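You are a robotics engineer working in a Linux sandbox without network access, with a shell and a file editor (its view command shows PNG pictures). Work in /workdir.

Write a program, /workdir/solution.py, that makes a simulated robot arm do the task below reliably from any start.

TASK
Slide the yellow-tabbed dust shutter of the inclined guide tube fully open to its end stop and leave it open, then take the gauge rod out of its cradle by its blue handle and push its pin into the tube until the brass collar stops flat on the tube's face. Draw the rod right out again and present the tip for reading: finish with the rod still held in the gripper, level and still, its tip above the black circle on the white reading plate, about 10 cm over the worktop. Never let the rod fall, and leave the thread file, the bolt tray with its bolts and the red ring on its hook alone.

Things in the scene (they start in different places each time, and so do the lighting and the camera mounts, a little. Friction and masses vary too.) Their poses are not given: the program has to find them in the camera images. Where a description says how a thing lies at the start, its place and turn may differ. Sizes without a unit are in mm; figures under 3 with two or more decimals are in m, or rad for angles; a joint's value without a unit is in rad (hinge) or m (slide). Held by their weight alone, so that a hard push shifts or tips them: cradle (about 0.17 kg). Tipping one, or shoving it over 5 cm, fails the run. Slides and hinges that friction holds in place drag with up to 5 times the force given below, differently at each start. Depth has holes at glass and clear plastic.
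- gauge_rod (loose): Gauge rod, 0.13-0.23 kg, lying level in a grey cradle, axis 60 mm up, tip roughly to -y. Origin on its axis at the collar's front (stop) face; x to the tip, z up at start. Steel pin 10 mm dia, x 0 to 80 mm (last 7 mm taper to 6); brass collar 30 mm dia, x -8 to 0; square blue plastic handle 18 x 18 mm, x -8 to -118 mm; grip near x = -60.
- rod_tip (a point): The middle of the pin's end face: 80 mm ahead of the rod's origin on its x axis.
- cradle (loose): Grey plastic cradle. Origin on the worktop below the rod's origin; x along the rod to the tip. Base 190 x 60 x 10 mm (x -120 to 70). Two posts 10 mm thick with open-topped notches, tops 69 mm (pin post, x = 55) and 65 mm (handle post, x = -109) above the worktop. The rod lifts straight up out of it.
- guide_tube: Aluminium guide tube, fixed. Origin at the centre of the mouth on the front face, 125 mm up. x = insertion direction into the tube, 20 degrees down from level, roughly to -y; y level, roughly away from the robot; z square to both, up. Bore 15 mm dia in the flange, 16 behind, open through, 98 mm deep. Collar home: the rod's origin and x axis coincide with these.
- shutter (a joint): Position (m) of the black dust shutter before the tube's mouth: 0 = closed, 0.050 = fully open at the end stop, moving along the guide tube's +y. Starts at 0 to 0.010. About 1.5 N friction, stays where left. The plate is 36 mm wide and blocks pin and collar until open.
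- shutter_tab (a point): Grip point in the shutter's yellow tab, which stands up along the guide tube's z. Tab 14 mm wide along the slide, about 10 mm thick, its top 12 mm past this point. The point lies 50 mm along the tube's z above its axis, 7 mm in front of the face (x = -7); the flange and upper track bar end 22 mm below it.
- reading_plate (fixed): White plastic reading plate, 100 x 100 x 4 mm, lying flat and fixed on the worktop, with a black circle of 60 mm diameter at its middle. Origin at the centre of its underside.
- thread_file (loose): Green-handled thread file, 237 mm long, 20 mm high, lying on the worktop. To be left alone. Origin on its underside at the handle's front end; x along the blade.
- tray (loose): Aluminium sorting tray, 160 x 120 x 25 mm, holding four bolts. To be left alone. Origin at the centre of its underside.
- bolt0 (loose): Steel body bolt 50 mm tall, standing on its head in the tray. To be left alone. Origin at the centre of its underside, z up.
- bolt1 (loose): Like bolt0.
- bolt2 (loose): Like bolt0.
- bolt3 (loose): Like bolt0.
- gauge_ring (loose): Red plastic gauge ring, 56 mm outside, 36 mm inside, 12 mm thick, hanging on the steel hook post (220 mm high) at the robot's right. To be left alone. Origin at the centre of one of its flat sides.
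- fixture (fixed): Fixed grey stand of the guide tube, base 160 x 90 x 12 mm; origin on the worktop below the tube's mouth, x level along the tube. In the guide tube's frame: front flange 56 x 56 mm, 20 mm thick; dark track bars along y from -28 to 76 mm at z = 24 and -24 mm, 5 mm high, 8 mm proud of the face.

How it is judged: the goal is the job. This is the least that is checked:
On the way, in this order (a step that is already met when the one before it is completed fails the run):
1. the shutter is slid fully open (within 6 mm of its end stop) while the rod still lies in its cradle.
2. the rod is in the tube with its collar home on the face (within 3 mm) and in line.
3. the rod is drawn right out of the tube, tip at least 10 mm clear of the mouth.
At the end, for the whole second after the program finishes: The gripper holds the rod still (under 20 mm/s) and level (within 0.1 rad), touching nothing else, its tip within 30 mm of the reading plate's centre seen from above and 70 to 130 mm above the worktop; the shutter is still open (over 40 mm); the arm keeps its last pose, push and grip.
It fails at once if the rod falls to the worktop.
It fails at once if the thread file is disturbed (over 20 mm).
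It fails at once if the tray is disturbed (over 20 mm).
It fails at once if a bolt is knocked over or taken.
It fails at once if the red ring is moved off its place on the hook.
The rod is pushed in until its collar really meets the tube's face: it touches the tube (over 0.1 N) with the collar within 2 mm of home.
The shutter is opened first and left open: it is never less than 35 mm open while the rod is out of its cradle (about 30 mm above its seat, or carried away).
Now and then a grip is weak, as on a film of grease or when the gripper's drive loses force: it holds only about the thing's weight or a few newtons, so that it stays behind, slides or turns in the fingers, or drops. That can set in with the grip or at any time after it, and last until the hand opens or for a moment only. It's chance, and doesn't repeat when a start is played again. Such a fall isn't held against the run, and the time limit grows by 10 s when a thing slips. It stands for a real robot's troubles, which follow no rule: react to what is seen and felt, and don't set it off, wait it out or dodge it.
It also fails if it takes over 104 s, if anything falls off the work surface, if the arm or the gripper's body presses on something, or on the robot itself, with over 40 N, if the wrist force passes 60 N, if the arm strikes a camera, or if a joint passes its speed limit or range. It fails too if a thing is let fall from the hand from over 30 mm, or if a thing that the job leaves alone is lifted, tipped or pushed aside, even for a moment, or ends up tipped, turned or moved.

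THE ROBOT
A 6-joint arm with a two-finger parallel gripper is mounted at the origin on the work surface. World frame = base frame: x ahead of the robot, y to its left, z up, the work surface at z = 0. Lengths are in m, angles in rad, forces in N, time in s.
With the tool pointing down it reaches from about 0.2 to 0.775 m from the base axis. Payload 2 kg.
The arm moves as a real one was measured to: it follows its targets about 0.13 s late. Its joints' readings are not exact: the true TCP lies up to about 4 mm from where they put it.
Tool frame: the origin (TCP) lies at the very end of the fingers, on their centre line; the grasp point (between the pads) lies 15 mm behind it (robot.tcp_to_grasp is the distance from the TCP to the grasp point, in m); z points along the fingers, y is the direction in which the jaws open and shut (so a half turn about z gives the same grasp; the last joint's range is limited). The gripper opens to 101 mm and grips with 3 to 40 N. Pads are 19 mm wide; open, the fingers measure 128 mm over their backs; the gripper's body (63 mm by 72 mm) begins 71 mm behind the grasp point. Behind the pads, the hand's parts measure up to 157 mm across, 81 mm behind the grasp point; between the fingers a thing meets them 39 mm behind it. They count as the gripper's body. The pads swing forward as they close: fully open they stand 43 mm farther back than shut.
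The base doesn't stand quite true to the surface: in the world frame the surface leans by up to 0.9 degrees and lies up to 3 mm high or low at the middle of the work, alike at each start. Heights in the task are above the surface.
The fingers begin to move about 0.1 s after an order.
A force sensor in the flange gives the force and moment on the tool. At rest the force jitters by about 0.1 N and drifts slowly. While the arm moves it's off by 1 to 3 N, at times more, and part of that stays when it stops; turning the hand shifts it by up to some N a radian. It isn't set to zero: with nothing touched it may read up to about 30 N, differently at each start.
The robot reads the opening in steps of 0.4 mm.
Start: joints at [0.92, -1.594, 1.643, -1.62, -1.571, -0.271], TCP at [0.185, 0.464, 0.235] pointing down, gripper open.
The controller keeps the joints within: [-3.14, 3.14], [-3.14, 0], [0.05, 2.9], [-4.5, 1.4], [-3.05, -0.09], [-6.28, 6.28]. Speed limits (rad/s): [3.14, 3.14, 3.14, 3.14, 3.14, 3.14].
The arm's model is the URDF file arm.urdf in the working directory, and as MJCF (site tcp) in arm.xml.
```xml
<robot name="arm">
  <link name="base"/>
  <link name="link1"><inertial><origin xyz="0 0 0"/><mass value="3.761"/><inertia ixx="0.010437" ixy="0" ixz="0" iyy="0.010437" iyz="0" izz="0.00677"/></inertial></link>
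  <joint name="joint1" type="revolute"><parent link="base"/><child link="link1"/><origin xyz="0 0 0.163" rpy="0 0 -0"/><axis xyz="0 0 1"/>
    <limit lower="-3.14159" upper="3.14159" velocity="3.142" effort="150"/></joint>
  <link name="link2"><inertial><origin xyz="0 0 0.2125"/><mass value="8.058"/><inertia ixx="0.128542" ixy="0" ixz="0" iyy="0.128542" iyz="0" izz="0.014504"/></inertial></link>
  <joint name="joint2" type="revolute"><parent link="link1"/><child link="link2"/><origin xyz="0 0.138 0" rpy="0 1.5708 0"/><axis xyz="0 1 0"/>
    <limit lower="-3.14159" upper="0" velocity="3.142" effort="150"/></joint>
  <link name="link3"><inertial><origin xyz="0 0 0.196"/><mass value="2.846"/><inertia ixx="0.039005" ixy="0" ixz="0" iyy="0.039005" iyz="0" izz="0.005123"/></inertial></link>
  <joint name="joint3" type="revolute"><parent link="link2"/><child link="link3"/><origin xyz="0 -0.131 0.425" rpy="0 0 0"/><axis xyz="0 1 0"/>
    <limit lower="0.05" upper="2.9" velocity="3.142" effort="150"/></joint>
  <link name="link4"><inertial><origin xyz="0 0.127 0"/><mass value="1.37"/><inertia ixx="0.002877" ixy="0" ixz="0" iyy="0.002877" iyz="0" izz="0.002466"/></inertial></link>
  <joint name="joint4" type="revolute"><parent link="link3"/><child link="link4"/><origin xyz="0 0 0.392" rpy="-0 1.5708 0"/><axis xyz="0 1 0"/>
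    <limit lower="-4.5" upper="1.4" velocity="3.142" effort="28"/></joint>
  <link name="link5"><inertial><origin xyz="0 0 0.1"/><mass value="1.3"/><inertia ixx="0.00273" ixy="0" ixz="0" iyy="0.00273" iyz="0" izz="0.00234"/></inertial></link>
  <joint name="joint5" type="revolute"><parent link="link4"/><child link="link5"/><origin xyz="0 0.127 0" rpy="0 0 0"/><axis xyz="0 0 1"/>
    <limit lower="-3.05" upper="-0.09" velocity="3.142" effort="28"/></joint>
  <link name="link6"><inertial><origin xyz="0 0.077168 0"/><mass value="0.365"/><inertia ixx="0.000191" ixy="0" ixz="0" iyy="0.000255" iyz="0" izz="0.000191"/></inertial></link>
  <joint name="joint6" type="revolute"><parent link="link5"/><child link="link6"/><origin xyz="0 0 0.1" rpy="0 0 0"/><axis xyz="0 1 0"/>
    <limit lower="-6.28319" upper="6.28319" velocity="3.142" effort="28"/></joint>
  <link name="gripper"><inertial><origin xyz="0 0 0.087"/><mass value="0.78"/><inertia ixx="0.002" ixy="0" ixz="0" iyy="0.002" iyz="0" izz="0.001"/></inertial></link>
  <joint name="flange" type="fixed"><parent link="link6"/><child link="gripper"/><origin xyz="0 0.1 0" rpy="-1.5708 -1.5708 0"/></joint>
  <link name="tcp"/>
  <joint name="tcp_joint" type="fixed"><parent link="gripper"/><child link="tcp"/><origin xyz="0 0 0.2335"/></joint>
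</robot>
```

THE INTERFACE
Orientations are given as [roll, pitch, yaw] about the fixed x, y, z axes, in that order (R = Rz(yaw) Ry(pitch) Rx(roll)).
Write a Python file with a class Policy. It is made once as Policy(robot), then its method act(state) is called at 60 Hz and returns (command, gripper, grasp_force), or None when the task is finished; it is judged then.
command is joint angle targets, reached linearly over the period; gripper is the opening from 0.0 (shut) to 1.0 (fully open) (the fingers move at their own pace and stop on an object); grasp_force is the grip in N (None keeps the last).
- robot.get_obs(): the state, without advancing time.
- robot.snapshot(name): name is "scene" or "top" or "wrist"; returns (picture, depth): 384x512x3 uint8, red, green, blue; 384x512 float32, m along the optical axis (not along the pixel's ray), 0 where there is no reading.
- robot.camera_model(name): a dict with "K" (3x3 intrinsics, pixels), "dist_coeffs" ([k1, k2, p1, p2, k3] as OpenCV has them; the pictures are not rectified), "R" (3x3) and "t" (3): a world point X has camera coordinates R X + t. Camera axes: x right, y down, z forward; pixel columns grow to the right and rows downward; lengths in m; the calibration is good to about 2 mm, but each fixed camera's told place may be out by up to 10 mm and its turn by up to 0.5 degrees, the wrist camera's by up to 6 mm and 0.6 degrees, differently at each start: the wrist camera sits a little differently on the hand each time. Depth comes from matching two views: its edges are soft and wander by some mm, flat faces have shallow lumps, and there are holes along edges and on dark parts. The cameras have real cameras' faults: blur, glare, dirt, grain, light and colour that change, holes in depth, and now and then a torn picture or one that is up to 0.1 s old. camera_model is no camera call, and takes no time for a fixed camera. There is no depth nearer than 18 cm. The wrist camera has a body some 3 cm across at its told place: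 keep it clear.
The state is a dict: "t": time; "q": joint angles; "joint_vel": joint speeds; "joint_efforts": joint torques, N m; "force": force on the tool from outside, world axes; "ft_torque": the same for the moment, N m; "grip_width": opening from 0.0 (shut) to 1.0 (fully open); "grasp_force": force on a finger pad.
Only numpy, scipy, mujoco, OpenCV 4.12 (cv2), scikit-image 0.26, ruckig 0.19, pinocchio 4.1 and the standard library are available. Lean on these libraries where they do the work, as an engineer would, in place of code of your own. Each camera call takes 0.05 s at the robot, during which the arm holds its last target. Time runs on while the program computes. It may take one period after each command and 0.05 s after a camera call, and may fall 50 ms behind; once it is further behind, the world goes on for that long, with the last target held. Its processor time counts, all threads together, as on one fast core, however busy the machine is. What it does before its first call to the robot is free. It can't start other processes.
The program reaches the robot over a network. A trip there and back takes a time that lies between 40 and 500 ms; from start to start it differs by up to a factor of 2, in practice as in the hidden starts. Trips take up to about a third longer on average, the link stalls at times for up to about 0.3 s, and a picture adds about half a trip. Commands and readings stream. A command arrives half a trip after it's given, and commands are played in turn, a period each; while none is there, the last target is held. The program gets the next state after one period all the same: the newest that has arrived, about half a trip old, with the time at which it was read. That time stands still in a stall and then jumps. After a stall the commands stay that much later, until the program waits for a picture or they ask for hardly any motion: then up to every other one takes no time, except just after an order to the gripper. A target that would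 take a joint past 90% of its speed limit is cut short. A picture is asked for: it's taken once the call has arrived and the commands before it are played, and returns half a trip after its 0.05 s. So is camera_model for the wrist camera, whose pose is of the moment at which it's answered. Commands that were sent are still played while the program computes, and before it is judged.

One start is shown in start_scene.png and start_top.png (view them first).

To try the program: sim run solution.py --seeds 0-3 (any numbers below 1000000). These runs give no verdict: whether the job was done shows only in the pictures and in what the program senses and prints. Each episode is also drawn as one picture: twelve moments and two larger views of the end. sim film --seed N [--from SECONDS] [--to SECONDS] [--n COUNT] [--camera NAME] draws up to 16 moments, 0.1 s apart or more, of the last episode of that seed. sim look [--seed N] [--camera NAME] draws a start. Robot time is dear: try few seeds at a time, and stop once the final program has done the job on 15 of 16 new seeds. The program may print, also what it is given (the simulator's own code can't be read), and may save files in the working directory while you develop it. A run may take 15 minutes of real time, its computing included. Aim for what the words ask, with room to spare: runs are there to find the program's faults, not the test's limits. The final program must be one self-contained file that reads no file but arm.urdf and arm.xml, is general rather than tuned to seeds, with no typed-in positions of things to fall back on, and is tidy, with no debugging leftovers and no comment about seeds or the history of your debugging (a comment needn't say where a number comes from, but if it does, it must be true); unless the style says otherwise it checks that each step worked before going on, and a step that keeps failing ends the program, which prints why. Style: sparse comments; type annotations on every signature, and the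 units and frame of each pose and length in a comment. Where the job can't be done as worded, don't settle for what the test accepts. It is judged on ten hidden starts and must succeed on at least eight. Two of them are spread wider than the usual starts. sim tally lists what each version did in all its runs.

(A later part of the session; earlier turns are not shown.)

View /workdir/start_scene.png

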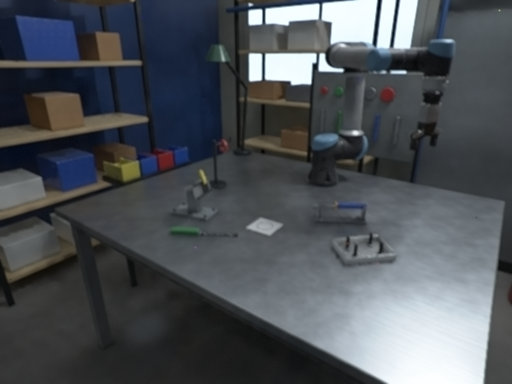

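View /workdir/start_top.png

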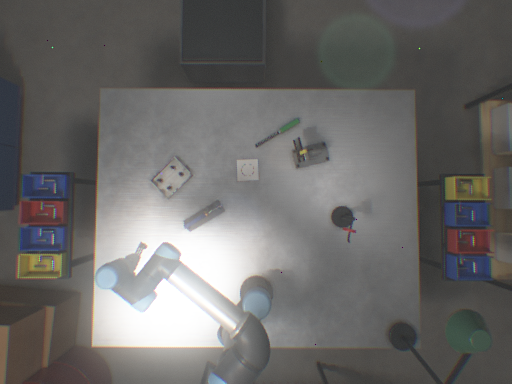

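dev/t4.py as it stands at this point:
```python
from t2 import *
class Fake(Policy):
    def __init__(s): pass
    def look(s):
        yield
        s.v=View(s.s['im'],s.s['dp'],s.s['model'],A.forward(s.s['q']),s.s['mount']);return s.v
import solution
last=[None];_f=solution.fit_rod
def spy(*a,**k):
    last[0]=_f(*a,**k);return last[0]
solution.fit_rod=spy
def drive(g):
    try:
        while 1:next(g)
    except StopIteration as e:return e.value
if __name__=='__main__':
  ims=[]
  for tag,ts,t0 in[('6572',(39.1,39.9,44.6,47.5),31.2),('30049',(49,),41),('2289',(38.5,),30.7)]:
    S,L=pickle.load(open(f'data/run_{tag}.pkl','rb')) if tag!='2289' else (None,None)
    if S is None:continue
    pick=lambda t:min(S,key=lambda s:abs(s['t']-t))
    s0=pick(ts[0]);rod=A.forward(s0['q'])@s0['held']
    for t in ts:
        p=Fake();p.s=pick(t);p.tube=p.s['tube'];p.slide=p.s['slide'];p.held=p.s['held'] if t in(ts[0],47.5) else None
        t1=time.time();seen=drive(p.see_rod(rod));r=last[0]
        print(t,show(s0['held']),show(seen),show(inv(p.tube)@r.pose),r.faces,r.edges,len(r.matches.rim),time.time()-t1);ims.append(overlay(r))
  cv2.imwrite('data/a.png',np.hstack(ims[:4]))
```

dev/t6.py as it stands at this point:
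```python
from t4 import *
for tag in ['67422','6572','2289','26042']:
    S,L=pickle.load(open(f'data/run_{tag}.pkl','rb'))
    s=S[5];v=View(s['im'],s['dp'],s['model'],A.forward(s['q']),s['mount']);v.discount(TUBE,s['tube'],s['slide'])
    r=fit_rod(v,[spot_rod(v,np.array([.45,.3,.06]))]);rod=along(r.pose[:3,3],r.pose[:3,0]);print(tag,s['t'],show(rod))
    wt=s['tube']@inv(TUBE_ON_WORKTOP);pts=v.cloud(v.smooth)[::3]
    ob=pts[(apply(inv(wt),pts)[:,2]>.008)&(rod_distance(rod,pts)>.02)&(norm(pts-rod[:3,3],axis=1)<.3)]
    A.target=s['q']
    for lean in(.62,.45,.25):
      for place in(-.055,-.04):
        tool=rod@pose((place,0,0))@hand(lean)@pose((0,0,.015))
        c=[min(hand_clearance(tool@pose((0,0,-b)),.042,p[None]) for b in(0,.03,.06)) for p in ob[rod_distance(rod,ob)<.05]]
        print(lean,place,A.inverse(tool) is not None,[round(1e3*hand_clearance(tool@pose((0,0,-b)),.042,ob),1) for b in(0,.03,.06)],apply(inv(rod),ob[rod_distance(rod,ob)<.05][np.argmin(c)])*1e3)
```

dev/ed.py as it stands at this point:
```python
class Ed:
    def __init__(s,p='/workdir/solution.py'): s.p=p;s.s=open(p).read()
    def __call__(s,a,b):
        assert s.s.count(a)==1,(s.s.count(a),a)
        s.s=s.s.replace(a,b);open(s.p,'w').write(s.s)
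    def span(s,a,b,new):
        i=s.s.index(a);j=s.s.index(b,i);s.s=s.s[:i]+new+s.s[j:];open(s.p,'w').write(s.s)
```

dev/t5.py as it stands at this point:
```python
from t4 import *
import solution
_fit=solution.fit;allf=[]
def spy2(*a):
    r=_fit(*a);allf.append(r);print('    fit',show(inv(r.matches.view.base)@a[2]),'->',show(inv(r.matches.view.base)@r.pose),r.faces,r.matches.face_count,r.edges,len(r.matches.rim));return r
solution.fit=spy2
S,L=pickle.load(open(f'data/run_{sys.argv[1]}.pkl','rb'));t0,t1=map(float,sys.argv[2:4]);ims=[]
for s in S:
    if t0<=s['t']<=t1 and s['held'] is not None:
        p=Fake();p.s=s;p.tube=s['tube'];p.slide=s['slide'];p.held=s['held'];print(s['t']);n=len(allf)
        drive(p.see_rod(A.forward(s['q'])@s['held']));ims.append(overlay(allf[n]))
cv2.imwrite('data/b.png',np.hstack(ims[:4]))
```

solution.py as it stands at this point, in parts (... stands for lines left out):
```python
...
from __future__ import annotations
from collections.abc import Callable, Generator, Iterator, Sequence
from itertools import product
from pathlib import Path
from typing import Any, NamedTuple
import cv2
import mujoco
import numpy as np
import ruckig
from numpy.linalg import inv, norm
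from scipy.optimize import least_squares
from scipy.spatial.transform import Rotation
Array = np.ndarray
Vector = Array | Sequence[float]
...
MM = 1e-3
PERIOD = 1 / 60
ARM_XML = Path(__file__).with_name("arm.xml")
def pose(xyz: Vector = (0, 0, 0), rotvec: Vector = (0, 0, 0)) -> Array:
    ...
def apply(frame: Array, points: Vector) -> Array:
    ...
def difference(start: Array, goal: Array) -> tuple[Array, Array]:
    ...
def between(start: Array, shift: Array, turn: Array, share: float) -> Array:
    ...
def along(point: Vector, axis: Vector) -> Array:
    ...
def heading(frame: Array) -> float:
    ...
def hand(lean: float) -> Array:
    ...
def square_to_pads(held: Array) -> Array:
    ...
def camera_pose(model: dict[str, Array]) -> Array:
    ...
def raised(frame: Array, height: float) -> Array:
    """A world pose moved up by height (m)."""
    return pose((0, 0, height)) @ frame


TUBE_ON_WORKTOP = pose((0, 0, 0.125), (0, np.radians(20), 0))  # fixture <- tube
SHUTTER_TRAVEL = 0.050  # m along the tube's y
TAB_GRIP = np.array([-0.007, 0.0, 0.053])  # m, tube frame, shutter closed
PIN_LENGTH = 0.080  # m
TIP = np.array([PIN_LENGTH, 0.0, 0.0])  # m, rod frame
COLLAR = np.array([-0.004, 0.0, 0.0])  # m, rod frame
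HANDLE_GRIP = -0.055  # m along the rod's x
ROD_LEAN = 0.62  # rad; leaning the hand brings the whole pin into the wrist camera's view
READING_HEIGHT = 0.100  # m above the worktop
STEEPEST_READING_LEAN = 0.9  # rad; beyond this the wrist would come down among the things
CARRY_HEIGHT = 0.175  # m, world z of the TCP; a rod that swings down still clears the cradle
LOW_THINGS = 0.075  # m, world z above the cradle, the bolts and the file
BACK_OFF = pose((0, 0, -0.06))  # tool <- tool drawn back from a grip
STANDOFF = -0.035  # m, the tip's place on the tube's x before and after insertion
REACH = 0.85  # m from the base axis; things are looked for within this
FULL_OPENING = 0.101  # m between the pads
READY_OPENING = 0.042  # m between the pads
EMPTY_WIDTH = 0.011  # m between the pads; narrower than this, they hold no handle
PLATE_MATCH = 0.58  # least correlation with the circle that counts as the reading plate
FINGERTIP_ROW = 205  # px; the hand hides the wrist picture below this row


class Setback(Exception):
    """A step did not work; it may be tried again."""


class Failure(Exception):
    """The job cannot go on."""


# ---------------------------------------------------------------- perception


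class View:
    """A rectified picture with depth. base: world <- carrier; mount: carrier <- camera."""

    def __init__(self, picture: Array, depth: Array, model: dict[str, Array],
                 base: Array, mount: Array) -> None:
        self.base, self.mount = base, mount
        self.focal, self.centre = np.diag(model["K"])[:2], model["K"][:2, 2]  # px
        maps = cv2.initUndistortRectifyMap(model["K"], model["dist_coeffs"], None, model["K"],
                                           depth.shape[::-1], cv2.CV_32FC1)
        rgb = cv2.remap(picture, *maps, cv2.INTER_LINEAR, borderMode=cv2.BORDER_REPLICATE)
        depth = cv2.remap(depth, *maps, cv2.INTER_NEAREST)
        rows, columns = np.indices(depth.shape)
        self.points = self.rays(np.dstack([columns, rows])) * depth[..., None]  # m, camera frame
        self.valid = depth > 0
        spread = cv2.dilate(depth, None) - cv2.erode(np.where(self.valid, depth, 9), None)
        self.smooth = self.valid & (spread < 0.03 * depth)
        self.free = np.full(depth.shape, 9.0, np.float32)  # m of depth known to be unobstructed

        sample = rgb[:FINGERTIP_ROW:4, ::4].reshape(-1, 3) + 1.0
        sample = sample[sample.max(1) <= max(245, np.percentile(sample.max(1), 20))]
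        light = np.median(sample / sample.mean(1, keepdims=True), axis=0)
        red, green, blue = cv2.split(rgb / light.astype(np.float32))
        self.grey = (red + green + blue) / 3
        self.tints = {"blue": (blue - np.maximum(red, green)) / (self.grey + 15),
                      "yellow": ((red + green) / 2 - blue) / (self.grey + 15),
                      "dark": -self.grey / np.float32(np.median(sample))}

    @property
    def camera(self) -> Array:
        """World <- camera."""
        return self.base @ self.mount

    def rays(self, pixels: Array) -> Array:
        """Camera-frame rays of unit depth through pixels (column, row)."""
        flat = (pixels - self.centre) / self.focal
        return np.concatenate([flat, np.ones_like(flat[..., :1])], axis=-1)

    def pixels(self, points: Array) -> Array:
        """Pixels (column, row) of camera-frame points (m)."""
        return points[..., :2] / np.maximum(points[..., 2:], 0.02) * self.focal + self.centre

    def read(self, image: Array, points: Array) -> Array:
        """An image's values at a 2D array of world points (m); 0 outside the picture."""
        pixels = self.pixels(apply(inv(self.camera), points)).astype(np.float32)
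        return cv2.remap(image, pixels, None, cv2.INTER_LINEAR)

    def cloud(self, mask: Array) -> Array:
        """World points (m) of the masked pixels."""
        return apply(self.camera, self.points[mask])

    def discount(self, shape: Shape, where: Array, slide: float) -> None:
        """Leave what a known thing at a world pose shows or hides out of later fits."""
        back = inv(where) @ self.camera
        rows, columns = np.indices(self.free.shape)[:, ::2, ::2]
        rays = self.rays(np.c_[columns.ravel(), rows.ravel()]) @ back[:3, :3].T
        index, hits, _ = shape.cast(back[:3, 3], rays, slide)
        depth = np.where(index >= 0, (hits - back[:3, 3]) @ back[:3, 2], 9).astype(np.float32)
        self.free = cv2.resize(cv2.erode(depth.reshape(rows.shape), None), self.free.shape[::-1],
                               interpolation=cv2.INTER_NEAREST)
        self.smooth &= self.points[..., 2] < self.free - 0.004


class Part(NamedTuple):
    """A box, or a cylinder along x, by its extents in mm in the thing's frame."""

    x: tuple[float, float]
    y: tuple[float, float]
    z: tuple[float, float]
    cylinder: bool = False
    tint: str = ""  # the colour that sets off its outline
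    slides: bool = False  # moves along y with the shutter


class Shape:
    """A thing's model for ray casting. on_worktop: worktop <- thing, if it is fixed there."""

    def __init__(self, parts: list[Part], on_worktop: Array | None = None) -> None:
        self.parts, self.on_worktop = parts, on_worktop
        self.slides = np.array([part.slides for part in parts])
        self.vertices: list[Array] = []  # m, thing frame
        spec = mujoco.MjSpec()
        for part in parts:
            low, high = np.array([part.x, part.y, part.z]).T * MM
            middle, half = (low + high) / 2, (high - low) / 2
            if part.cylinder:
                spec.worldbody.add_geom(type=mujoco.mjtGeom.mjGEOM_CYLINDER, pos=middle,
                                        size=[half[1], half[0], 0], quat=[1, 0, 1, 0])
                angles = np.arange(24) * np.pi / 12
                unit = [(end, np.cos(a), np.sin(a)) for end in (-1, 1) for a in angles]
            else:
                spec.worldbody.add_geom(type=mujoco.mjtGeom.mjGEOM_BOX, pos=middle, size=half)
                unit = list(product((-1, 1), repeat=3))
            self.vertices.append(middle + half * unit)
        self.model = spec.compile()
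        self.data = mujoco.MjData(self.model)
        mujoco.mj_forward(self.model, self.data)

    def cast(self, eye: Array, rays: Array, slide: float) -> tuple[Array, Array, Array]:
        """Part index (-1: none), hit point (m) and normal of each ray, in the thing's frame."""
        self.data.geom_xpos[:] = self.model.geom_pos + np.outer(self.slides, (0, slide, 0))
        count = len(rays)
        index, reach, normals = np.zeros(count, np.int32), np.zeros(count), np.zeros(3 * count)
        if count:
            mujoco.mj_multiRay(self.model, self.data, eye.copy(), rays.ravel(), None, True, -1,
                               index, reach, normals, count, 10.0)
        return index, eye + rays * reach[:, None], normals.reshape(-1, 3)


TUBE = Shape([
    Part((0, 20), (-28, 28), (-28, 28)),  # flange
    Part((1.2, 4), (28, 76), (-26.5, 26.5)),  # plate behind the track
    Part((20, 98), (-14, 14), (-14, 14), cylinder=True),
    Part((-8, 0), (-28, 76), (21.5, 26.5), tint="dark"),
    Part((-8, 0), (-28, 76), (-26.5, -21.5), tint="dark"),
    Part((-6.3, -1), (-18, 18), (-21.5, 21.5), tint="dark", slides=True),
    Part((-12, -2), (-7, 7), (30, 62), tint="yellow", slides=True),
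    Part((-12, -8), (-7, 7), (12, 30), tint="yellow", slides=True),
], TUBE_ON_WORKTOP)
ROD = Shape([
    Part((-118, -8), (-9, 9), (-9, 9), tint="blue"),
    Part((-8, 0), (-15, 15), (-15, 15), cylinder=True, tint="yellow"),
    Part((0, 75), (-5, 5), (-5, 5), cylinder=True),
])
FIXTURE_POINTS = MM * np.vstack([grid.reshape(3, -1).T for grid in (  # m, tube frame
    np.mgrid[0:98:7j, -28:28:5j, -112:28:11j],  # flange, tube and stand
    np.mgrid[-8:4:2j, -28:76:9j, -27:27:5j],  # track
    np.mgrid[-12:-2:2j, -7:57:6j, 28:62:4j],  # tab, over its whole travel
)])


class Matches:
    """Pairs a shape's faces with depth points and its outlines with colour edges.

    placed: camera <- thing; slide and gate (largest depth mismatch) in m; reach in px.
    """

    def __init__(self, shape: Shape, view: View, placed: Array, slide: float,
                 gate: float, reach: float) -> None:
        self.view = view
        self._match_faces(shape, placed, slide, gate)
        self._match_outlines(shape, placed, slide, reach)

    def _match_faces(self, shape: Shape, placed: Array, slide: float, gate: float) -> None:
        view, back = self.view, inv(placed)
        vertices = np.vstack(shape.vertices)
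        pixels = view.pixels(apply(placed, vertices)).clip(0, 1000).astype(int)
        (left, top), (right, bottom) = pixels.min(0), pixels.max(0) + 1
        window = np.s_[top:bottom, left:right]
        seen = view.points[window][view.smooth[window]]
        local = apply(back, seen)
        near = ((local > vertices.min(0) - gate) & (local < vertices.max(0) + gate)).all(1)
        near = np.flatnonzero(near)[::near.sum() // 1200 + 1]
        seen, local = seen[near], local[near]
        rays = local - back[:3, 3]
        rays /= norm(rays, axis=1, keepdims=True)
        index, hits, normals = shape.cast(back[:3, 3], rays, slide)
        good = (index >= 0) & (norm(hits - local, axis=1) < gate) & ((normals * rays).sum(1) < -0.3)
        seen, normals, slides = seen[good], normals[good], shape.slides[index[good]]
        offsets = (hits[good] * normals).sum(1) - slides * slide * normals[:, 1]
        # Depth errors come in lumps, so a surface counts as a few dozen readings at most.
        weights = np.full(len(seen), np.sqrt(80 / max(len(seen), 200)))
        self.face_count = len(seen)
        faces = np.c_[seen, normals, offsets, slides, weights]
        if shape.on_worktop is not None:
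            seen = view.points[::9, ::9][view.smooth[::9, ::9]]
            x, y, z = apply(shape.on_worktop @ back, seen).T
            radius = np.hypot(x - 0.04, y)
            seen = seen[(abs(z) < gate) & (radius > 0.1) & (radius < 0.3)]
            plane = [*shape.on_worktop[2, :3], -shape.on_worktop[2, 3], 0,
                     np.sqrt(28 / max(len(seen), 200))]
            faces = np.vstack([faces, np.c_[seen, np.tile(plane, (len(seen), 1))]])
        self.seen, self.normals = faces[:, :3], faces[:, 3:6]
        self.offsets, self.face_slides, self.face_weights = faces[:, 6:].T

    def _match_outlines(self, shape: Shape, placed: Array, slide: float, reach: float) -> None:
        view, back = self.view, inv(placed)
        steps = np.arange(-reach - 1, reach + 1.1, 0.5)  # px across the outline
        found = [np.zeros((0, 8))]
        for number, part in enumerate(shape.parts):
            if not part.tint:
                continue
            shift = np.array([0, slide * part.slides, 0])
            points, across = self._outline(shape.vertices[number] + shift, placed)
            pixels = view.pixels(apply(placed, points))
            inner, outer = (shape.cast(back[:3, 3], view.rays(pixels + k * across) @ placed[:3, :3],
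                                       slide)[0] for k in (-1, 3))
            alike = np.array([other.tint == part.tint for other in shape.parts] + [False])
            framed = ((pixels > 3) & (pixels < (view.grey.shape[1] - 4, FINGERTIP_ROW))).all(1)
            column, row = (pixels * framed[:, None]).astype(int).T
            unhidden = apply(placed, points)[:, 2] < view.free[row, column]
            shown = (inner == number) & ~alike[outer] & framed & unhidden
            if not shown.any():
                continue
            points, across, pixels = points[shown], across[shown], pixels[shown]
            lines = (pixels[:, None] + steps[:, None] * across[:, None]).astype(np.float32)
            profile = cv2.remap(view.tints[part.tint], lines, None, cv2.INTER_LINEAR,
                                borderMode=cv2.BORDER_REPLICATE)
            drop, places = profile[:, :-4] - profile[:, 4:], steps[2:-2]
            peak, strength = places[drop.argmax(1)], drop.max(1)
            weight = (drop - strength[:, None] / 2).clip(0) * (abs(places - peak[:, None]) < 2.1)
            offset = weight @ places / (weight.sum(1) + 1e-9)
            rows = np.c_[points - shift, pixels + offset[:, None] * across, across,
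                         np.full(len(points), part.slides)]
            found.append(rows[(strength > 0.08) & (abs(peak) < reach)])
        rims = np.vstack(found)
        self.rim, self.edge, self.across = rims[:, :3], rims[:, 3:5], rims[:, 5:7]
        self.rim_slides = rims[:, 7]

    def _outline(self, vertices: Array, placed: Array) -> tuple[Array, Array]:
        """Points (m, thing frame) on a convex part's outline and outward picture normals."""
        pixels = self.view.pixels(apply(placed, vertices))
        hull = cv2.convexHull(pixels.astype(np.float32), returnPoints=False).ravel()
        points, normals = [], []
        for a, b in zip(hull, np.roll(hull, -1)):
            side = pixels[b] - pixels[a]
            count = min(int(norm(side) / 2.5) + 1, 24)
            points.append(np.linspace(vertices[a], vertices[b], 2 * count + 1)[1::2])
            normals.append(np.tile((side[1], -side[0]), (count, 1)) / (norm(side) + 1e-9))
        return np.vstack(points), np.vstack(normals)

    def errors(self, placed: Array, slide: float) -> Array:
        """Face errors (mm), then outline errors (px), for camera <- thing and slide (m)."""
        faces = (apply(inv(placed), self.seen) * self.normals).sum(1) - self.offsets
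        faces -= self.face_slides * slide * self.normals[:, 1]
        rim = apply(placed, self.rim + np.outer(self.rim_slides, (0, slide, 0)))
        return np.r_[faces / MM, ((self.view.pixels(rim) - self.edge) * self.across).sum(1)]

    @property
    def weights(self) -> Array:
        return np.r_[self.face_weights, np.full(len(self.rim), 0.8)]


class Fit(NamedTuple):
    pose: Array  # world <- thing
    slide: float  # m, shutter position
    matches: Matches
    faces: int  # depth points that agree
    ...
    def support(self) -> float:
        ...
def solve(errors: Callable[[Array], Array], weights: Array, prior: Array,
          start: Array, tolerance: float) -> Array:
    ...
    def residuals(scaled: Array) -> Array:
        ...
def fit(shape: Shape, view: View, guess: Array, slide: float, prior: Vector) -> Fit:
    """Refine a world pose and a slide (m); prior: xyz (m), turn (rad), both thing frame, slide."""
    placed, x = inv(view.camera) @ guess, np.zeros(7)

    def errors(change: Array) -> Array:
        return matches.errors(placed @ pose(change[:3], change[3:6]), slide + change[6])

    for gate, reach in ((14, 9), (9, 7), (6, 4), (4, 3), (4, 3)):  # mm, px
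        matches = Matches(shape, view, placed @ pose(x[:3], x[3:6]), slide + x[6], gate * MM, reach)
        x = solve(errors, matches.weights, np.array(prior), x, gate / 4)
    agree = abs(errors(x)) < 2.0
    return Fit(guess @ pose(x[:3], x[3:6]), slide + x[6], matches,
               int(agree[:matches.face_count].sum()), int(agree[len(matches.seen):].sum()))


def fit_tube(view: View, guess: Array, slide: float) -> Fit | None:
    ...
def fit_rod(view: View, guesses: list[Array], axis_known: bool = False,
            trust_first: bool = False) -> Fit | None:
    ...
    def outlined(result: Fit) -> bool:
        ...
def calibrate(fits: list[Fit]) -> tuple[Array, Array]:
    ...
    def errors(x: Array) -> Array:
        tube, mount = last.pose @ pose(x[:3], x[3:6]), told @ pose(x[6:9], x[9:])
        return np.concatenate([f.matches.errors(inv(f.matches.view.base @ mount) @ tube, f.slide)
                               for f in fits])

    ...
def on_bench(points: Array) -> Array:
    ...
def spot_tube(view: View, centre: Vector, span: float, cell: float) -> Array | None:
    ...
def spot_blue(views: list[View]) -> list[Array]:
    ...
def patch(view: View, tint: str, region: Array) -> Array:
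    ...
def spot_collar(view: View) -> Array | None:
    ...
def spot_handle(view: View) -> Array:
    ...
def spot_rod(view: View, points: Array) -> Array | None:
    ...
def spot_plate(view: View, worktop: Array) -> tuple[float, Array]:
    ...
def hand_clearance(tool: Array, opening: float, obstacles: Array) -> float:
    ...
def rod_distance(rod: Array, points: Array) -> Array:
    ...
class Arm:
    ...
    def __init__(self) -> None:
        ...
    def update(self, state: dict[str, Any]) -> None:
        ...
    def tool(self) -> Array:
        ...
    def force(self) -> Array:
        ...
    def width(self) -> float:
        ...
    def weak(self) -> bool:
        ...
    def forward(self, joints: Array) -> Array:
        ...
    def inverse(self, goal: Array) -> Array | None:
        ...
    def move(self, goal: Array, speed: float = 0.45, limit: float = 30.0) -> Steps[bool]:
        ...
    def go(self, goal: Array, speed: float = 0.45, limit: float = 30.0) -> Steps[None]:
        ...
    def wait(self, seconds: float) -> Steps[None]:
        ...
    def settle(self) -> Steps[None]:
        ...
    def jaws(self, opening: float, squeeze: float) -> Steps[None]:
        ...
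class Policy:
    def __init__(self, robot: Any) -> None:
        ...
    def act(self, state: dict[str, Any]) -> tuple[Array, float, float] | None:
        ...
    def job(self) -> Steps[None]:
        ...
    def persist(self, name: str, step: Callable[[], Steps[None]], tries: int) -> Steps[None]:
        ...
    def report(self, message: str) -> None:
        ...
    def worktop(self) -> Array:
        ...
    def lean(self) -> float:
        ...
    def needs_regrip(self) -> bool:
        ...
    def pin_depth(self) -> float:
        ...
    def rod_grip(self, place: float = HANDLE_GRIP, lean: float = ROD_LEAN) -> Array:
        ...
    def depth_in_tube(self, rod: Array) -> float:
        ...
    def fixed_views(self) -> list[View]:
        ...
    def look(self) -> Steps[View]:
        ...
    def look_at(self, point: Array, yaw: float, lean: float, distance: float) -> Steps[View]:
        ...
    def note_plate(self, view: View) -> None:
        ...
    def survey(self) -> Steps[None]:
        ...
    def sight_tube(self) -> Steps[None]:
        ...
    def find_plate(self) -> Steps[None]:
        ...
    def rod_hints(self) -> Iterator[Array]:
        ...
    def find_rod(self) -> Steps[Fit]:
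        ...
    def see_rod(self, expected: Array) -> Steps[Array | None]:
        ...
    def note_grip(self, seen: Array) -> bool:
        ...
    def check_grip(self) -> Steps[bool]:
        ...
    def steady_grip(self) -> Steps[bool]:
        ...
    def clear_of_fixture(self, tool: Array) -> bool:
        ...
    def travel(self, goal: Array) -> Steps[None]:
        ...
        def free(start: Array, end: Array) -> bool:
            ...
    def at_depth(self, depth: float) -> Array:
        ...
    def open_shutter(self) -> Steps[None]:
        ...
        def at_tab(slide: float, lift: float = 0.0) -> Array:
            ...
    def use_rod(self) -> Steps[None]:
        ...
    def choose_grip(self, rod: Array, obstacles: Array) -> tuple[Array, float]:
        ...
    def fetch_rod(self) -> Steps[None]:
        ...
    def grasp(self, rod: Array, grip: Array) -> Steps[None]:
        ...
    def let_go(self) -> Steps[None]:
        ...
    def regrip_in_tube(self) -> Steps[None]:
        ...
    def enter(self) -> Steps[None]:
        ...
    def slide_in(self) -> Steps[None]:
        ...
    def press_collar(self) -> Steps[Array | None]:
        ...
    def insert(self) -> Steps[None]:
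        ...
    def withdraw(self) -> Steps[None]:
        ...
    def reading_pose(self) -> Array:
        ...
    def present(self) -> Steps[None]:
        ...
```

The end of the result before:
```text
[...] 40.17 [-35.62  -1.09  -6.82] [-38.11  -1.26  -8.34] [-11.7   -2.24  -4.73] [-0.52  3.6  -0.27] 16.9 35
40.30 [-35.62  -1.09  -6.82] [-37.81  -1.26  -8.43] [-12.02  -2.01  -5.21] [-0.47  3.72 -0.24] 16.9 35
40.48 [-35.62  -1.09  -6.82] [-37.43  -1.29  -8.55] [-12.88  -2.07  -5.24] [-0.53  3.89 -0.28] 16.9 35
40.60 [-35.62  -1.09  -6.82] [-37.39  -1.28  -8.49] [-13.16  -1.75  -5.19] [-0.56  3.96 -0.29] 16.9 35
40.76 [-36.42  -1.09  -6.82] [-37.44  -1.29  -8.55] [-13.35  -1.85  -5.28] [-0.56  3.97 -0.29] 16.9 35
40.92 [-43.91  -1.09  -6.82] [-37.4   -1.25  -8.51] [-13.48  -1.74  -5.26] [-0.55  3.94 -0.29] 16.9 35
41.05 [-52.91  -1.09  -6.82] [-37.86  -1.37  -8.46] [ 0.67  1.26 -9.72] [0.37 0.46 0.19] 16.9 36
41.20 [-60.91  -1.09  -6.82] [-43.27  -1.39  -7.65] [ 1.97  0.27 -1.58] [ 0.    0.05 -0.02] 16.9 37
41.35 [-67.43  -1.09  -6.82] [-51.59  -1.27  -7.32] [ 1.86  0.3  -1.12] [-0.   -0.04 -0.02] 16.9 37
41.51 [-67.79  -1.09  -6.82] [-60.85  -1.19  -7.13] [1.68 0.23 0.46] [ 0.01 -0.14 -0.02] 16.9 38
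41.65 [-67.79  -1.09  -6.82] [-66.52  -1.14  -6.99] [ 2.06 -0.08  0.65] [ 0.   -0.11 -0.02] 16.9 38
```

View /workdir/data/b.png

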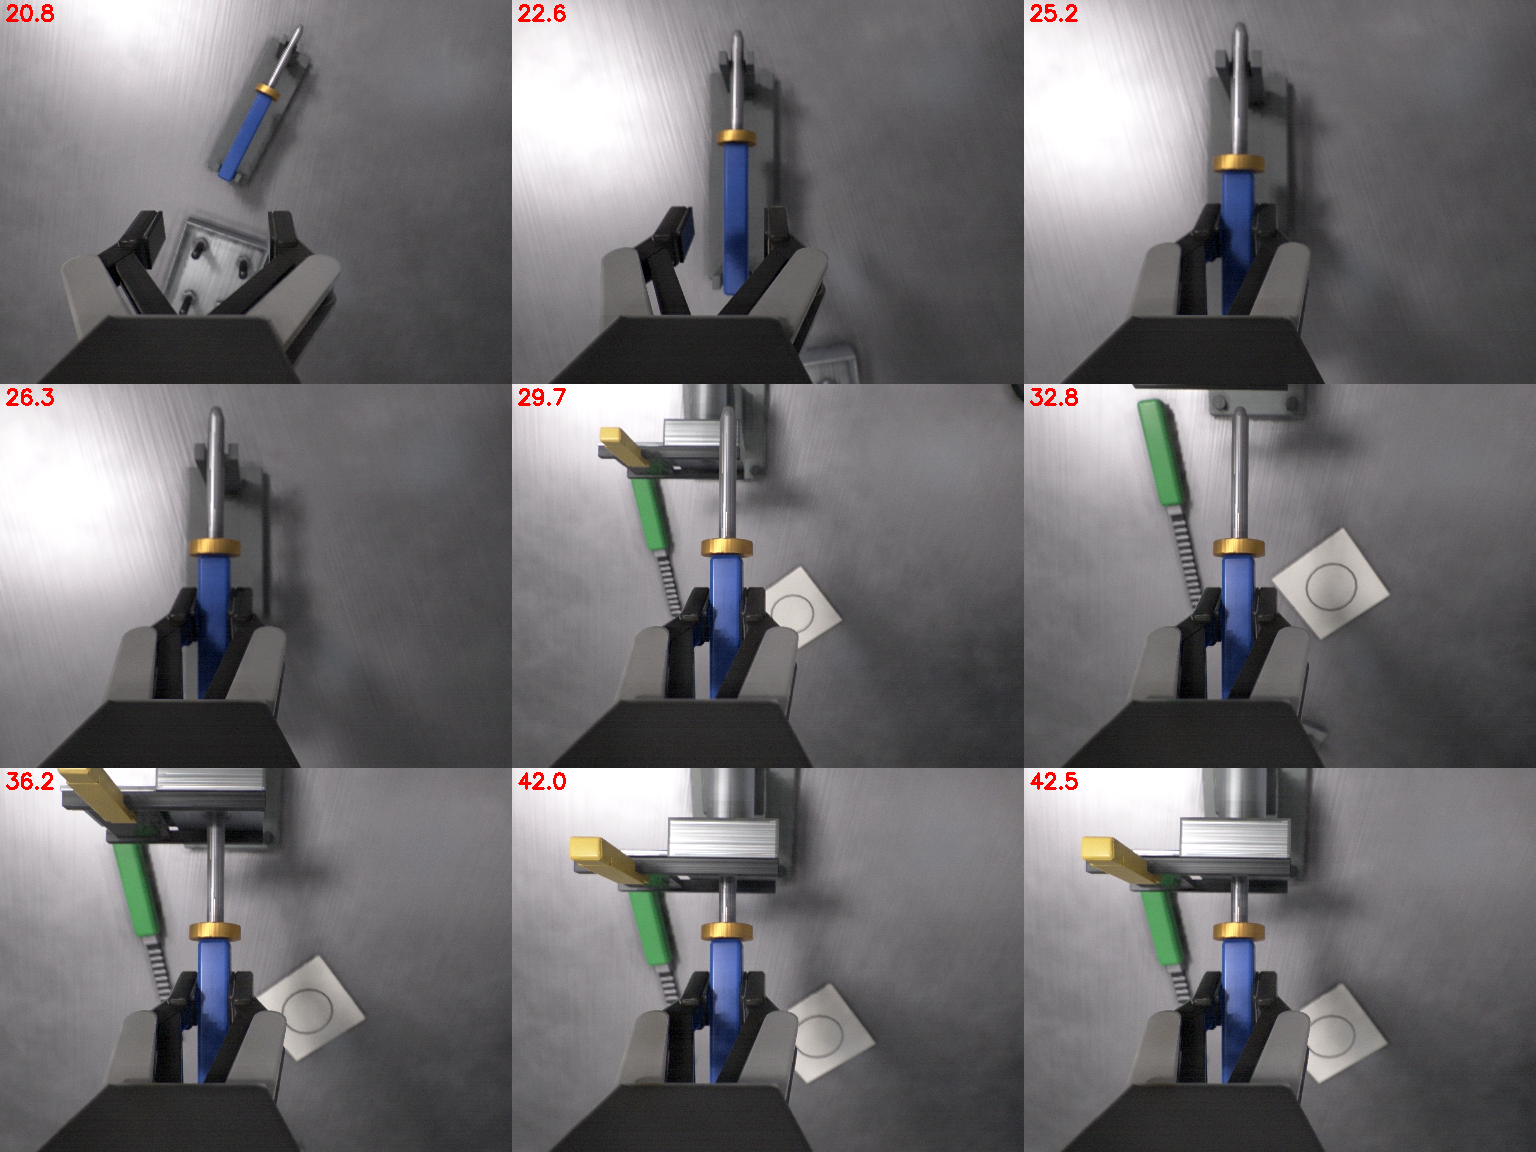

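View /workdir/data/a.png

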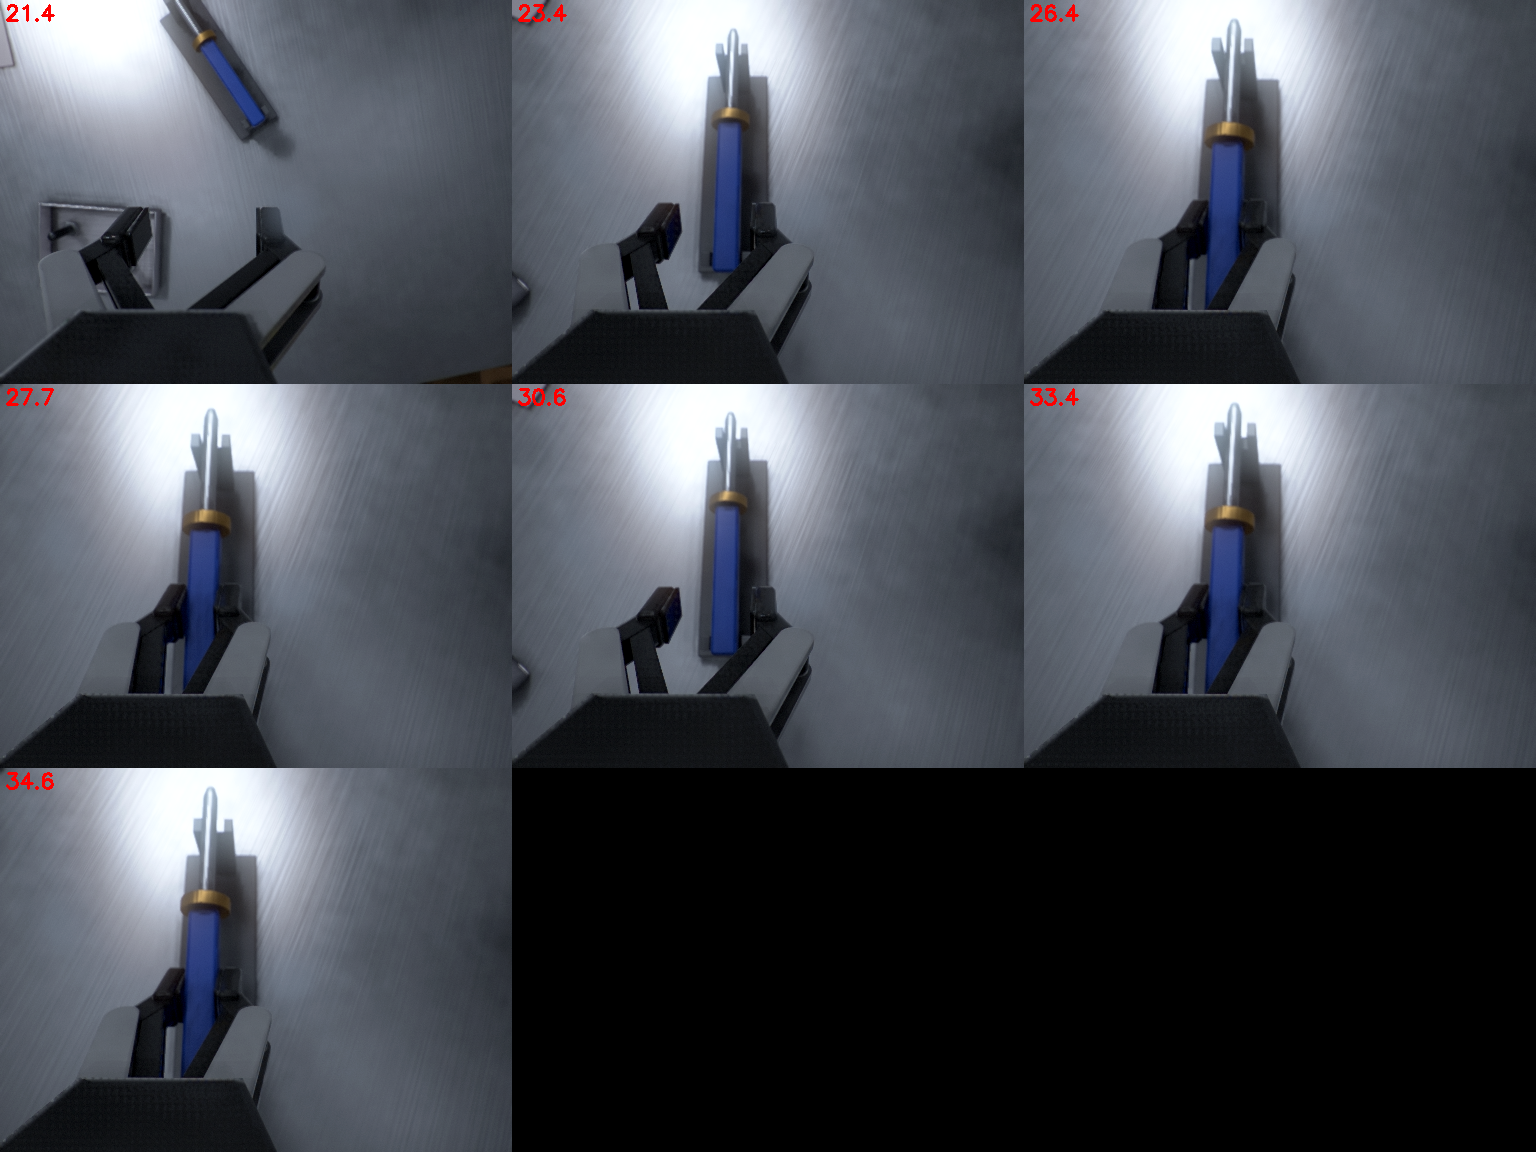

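```bash
cd /workdir; cat > dev/t6.py <<'E'
from t4 import *
import os
for f in glob.glob('data/run_*.pkl'):
    S,L=pickle.load(open(f,'rb'))
    s=[s for s in S if s['n']=='wrist'][4];v=View(s['im'],s['dp'],s['model'],A.forward(s['q']),s['mount']);v.discount(TUBE,s['tube'],s['slide'])
    r=_f(v,[spot_rod(v,spot_handle(v))]) if 0 else solution.fit_rod(v,[spot_rod(v,spot_handle(v))]);rod=along(r.pose[:3,3],r.pose[:3,0])
    wt=s['tube']@inv(TUBE_ON_WORKTOP);out=[]
    for m in(v.valid,v.smooth):
        pts=v.cloud(m&(v.points[...,2]>.23))
        ob=pts[(apply(inv(wt),pts)[:,2]>.008)&(rod_distance(rod,pts)>.02)&(norm(pts-rod[:3,3],axis=1)<.3)]
        tool=rod@pose((-.055,0,0))@hand(.62)@pose((0,0,.015))
        near=ob[rod_distance(rod,ob)<.04]
        c=np.array([min(hand_clearance(tool@pose((0,0,-b)),.042,p[None]) for b in(0,.03,.06)) for p in near])
        out+=[round(1e3*min(hand_clearance(tool@pose((0,0,-b)),.042,ob) for b in(0,.03,.06)),1),(c<.006).sum(),apply(inv(rod),near[c.argmin()])*1e3]
    print(f,r.faces,r.edges,len(r.matches.rim),*out)
E
python dev/t6.py
cd dev; python - <<'E'
from ed import Ed
rep=Ed()
rep('''    def errors(self, placed: Array, slide: float) -> Array:
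        """Face errors (mm), then outline errors (px), for camera <- thing and slide (m)."""''','''    def errors(self, placed: Array, slide: float, inset: float) -> Array:
        """Face errors (mm), then outline errors (px), for camera <- thing and slide (m).

        inset (px): how far rounded corners and blur move all colour edges inwards.
        """''')
rep('''        return np.r_[faces / MM, ((self.view.pixels(rim) - self.edge) * self.across).sum(1)]''','''        outlines = ((self.view.pixels(rim) - self.edge) * self.across).sum(1) - inset
        return np.r_[faces / MM, outlines]''')
rep("inv(view.camera) @ guess, np.zeros(7)","inv(view.camera) @ guess, np.zeros(8)")
rep("slide + change[6])\n","slide + change[6], change[7])\n")
rep("np.array(prior), x, gate / 4)","np.array([*prior, 1.0]), x, gate / 4)")
rep("    slide: float  # m, shutter position\n    matches","    slide: float  # m, shutter position\n    inset: float  # px, see Matches.errors\n    matches")
rep("slide + x[6], matches,\n","slide + x[6], x[7], matches,\n")
rep('''        return np.concatenate([f.matches.errors(inv(f.matches.view.base @ mount) @ tube, f.slide)
                               for f in fits])''','''        return np.concatenate([
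            f.matches.errors(inv(f.matches.view.base @ mount) @ tube, f.slide, f.inset)
            for f in fits])''')
E
cd ..; sed -i 's/r.faces,r.matches.face_count/round(r.inset,2),r.faces,r.matches.face_count/' dev/t5.py; python dev/t5.py 35353 24 43;  python dev/t5.py 9731 24 60
```

```text
data/run_6572.pkl 706 89 91 19.3 0 [-65.92 -11.21 -29.96] 19.7 0 [-54.72 -13.08 -36.08]
data/run_42439.pkl 867 91 93 12.7 0 [-50.58 -10.84 -24.55] 23.2 0 [-42.8  -13.91 -36.87]
data/run_67422.pkl 888 92 92 12.2 0 [-54.58 -10.51 -24.2 ] 26.8 0 [ -4.89 -13.08 -37.57]
data/run_20126.pkl 796 93 93 13.6 0 [-37.06 -11.29 -17.41] 25.7 0 [-77.61 -12.43 -37.44]
data/run_17442.pkl 827 91 91 16.4 0 [-47.4  -10.96 -28.9 ] 23.0 0 [-52.26 -10.69 -38.5 ]
data/run_26042.pkl 815 91 92 14.3 0 [-63.09 -11.38 -24.15] 23.8 0 [-42.27 -14.09 -37.3 ]
data/run_35353.pkl 846 96 96 0.0 0 [-53.45  -8.47 -23.17] 0.0 0 [-71.94 -10.69 -38.47]
data/run_30049.pkl 728 93 93 13.0 0 [-49.8   11.46 -25.54] 29.0 0 [ 49.07   9.9  -21.64]
data/run_2289.pkl 790 94 94 11.1 0 [-55.86 -13.67 -26.2 ] 25.9 0 [-74.65 -14.1  -35.22]
data/run_26911.pkl 789 95 96 9.8 0 [-49.3  -11.88 -18.61] 23.0 0 [-24.87 -12.89 -37.45]
data/run_9731.pkl 844 95 95 10.2 0 [-54.17 -10.8  -17.97] 27.7 0 [-34.66  12.48 -36.35]
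25.175
    fit [ 36.02   0.     2.4  180.   -25.78  -0.  ] -> [  36.79   -0.09    3.4  -179.98  -25.36    0.29] 1.09 301 303 68 68
26.275
    fit [ 36.01  -0.29   5.61 179.78 -23.28   0.57] -> [ 36.7   -0.07   3.65 179.94 -25.27   0.54] 1.09 345 345 70 70
29.675
    fit [ 35.91  -0.34   5.8  179.67 -23.28   0.84] -> [ 36.71  -0.09   3.89 180.   -25.08   0.4 ] 1.15 322 323 69 69
32.825
    fit [ 35.91  -0.34   5.8  179.67 -23.28   0.84] -> [  36.59   -0.19    4.06 -179.97  -24.99    0.27] 1.12 287 289 70 70
36.25
    fit [ 35.8   -0.57   6.24 179.8  -22.97   0.52] -> [ 36.62  -0.13   4.21 179.88 -24.56   0.68] 1.12 159 159 69 69
42.0417
    fit [ 35.79  -0.49   6.88 179.62 -21.67   1.03] -> [ 35.05  -0.76   9.41 179.81 -21.7    1.01] 0.28 1 1 70 70
    fit [ 35.79  -0.49   6.88 179.62 -21.67   1.03] -> [ 35.05  -0.76   9.41 179.81 -21.7    1.01] 0.28 1 1 70 70
    fit [ 35.79  -0.49   6.88 179.62 -21.67   1.03] -> [ 35.9   -0.42   6.93 179.64 -21.7    1.01] 0.46 0 0 69 69
42.45
    fit [ 35.79  -0.49   6.88 179.62 -21.67   1.03] -> [ 35.54  -0.61   8.08 179.82 -21.7    1.01] 0.44 0 0 70 70
    fit [ 35.79  -0.49   6.88 179.62 -21.67   1.03] -> [ 35.54  -0.61   8.08 179.82 -21.7    1.01] 0.44 0 0 70 70
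    fit [ 35.79  -0.49   6.88 179.62 -21.67   1.03] -> [ 35.94  -0.46   6.95 179.64 -21.7    1.01] 0.54 0 0 70 70
26.35
    fit [ 44.76   0.    16.96 180.   -35.52  -0.  ] -> [  45.75    0.02   17.66 -179.96  -35.38    0.21] 1.04 663 672 68 75
    fit [ 45.68   6.58  31.2  180.   -35.52  -0.  ] -> [  47.6     2.56   21.26 -178.45  -33.44   -2.63] 1.97 483 490 23 24
    fit [ 45.2    6.58  31.75 180.   -45.96  -0.  ] -> [ 41.73   0.55  26.5  176.96 -46.72   4.27] 0.37 43 58 43 49
27.6917
    fit [  45.25    0.18   17.81 -179.95  -34.87   -0.09] -> [  42.91   -0.01   22.01 -179.85  -35.3     0.03] 1.0 668 672 64 72
    fit [  43.85    8.89   24.75 -179.95  -34.87   -0.09] -> [ 43.08   0.73  22.57 178.55 -36.46   2.85] 1.24 457 485 47 59
    fit [  43.56    8.89   25.13 -179.94  -41.75   -0.1 ] -> [ 43.86   5.04  23.12 179.21 -36.71   1.43] 0.92 277 306 20 21
33.3667
    fit [ 44.76   0.    16.96 180.   -35.52  -0.  ] -> [ 45.85   0.21  17.94 179.89 -35.42   0.37] 1.16 651 662 66 74
    fit [ 43.8    8.35  28.42 180.   -35.52  -0.  ] -> [ 44.75  -0.54  24.99 179.   -34.81   2.16] 0.76 17 20 69 79
    fit [ 43.35   8.35  28.94 180.   -45.39  -0.  ] -> [ 42.19   2.55  25.98 175.93 -46.11   5.75] 0.4 45 58 36 40
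34.6083
    fit [ 45.31   0.16  18.14 179.8  -34.79   0.34] -> [ 45.85   0.2   17.94 179.97 -35.6    0.28] 1.26 575 587 66 76
    fit [ 43.09   7.37  38.49 179.8  -34.79   0.34] -> [ 41.87   0.8   30.02 173.81 -45.35   9.62] 0.75 101 118 45 47
    fit [ 42.31   7.37  39.33 179.74 -51.25   0.43] -> [ 40.71   2.34  24.58 179.17 -55.25   1.21] -0.07 78 96 36 37
38.05
    fit [ 45.28   0.13  18.21 179.94 -34.76   0.1 ] -> [ 45.49   0.05  17.76 179.96 -35.49   0.3 ] 1.56 662 676 76 76
    fit [ 42.16   9.8   24.65 179.94 -34.76   0.1 ] -> [ 41.62  14.26  25.13 179.98 -32.07   0.01] -0.48 52 60 14 16
    fit [ 41.82   9.8   25.07 179.94 -42.49   0.11] -> [ 45.5    0.09  17.52 179.97 -35.78   0.23] 1.61 660 674 78 78
41.725
    fit [ 44.72  -0.07  17.69 179.75 -34.98   0.44] -> [ 45.53   0.16  17.56 179.89 -35.64   0.45] 1.57 571 587 78 78
    fit [ 42.13   9.8   23.2  179.75 -34.98   0.44] -> [ 42.03  14.62  23.53 179.97 -34.12   0.09] -0.39 42 53 13 13
    fit [ 41.85   9.8   23.56 179.72 -41.54   0.48] -> [ 45.56   0.19  17.3  179.92 -36.06   0.4 ] 1.65 570 585 77 77
48.3167
    fit [ 44.76   0.15  17.61 179.82 -34.9    0.31] -> [ 45.63   0.05  18.08 179.95 -34.9    0.29] 1.31 574 597 74 74
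    fit [ 42.32   9.93  23.71 179.82 -34.9    0.31] -> [ 40.49  13.89  25.02 179.82 -34.88   0.3 ] 0.44 61 69 13 14
    fit [ 42.02   9.93  24.09 179.8  -41.84   0.34] -> [ 43.82   0.25  19.23 179.94 -41.78   0.28] 1.04 127 156 67 67
50.3167
    fit [ 45.07   0.03  17.87 179.84 -34.82   0.27] -> [ 45.47   0.03  17.8  180.   -35.46   0.19] 1.54 674 690 77 77
    fit [ 42.46   9.95  23.17 179.84 -34.82   0.27] -> [ 41.64  14.39  24.61 179.97 -32.63   0.06] -0.66 52 58 13 15
    fit [ 42.18   9.95  23.52 179.83 -41.24   0.3 ] -> [  45.48    0.06   17.63 -179.97  -35.69    0.13] 1.58 672 689 78 78
52.675
    fit [ 44.71   0.03  17.82 179.91 -34.89   0.16] -> [ 45.61   0.03  18.13 179.87 -35.29   0.46] 1.63 583 593 51 54
    fit [ 41.96   9.89  23.72 179.91 -34.89   0.16] -> [ 45.75   1.32  19.89 177.78 -35.6    3.84] 1.72 216 228 28 40
    fit [ 41.65   9.89  24.11 179.9  -41.9    0.17] -> [ 45.68  -0.07  17.99 179.63 -35.63   0.85] 1.56 548 560 46 54
```

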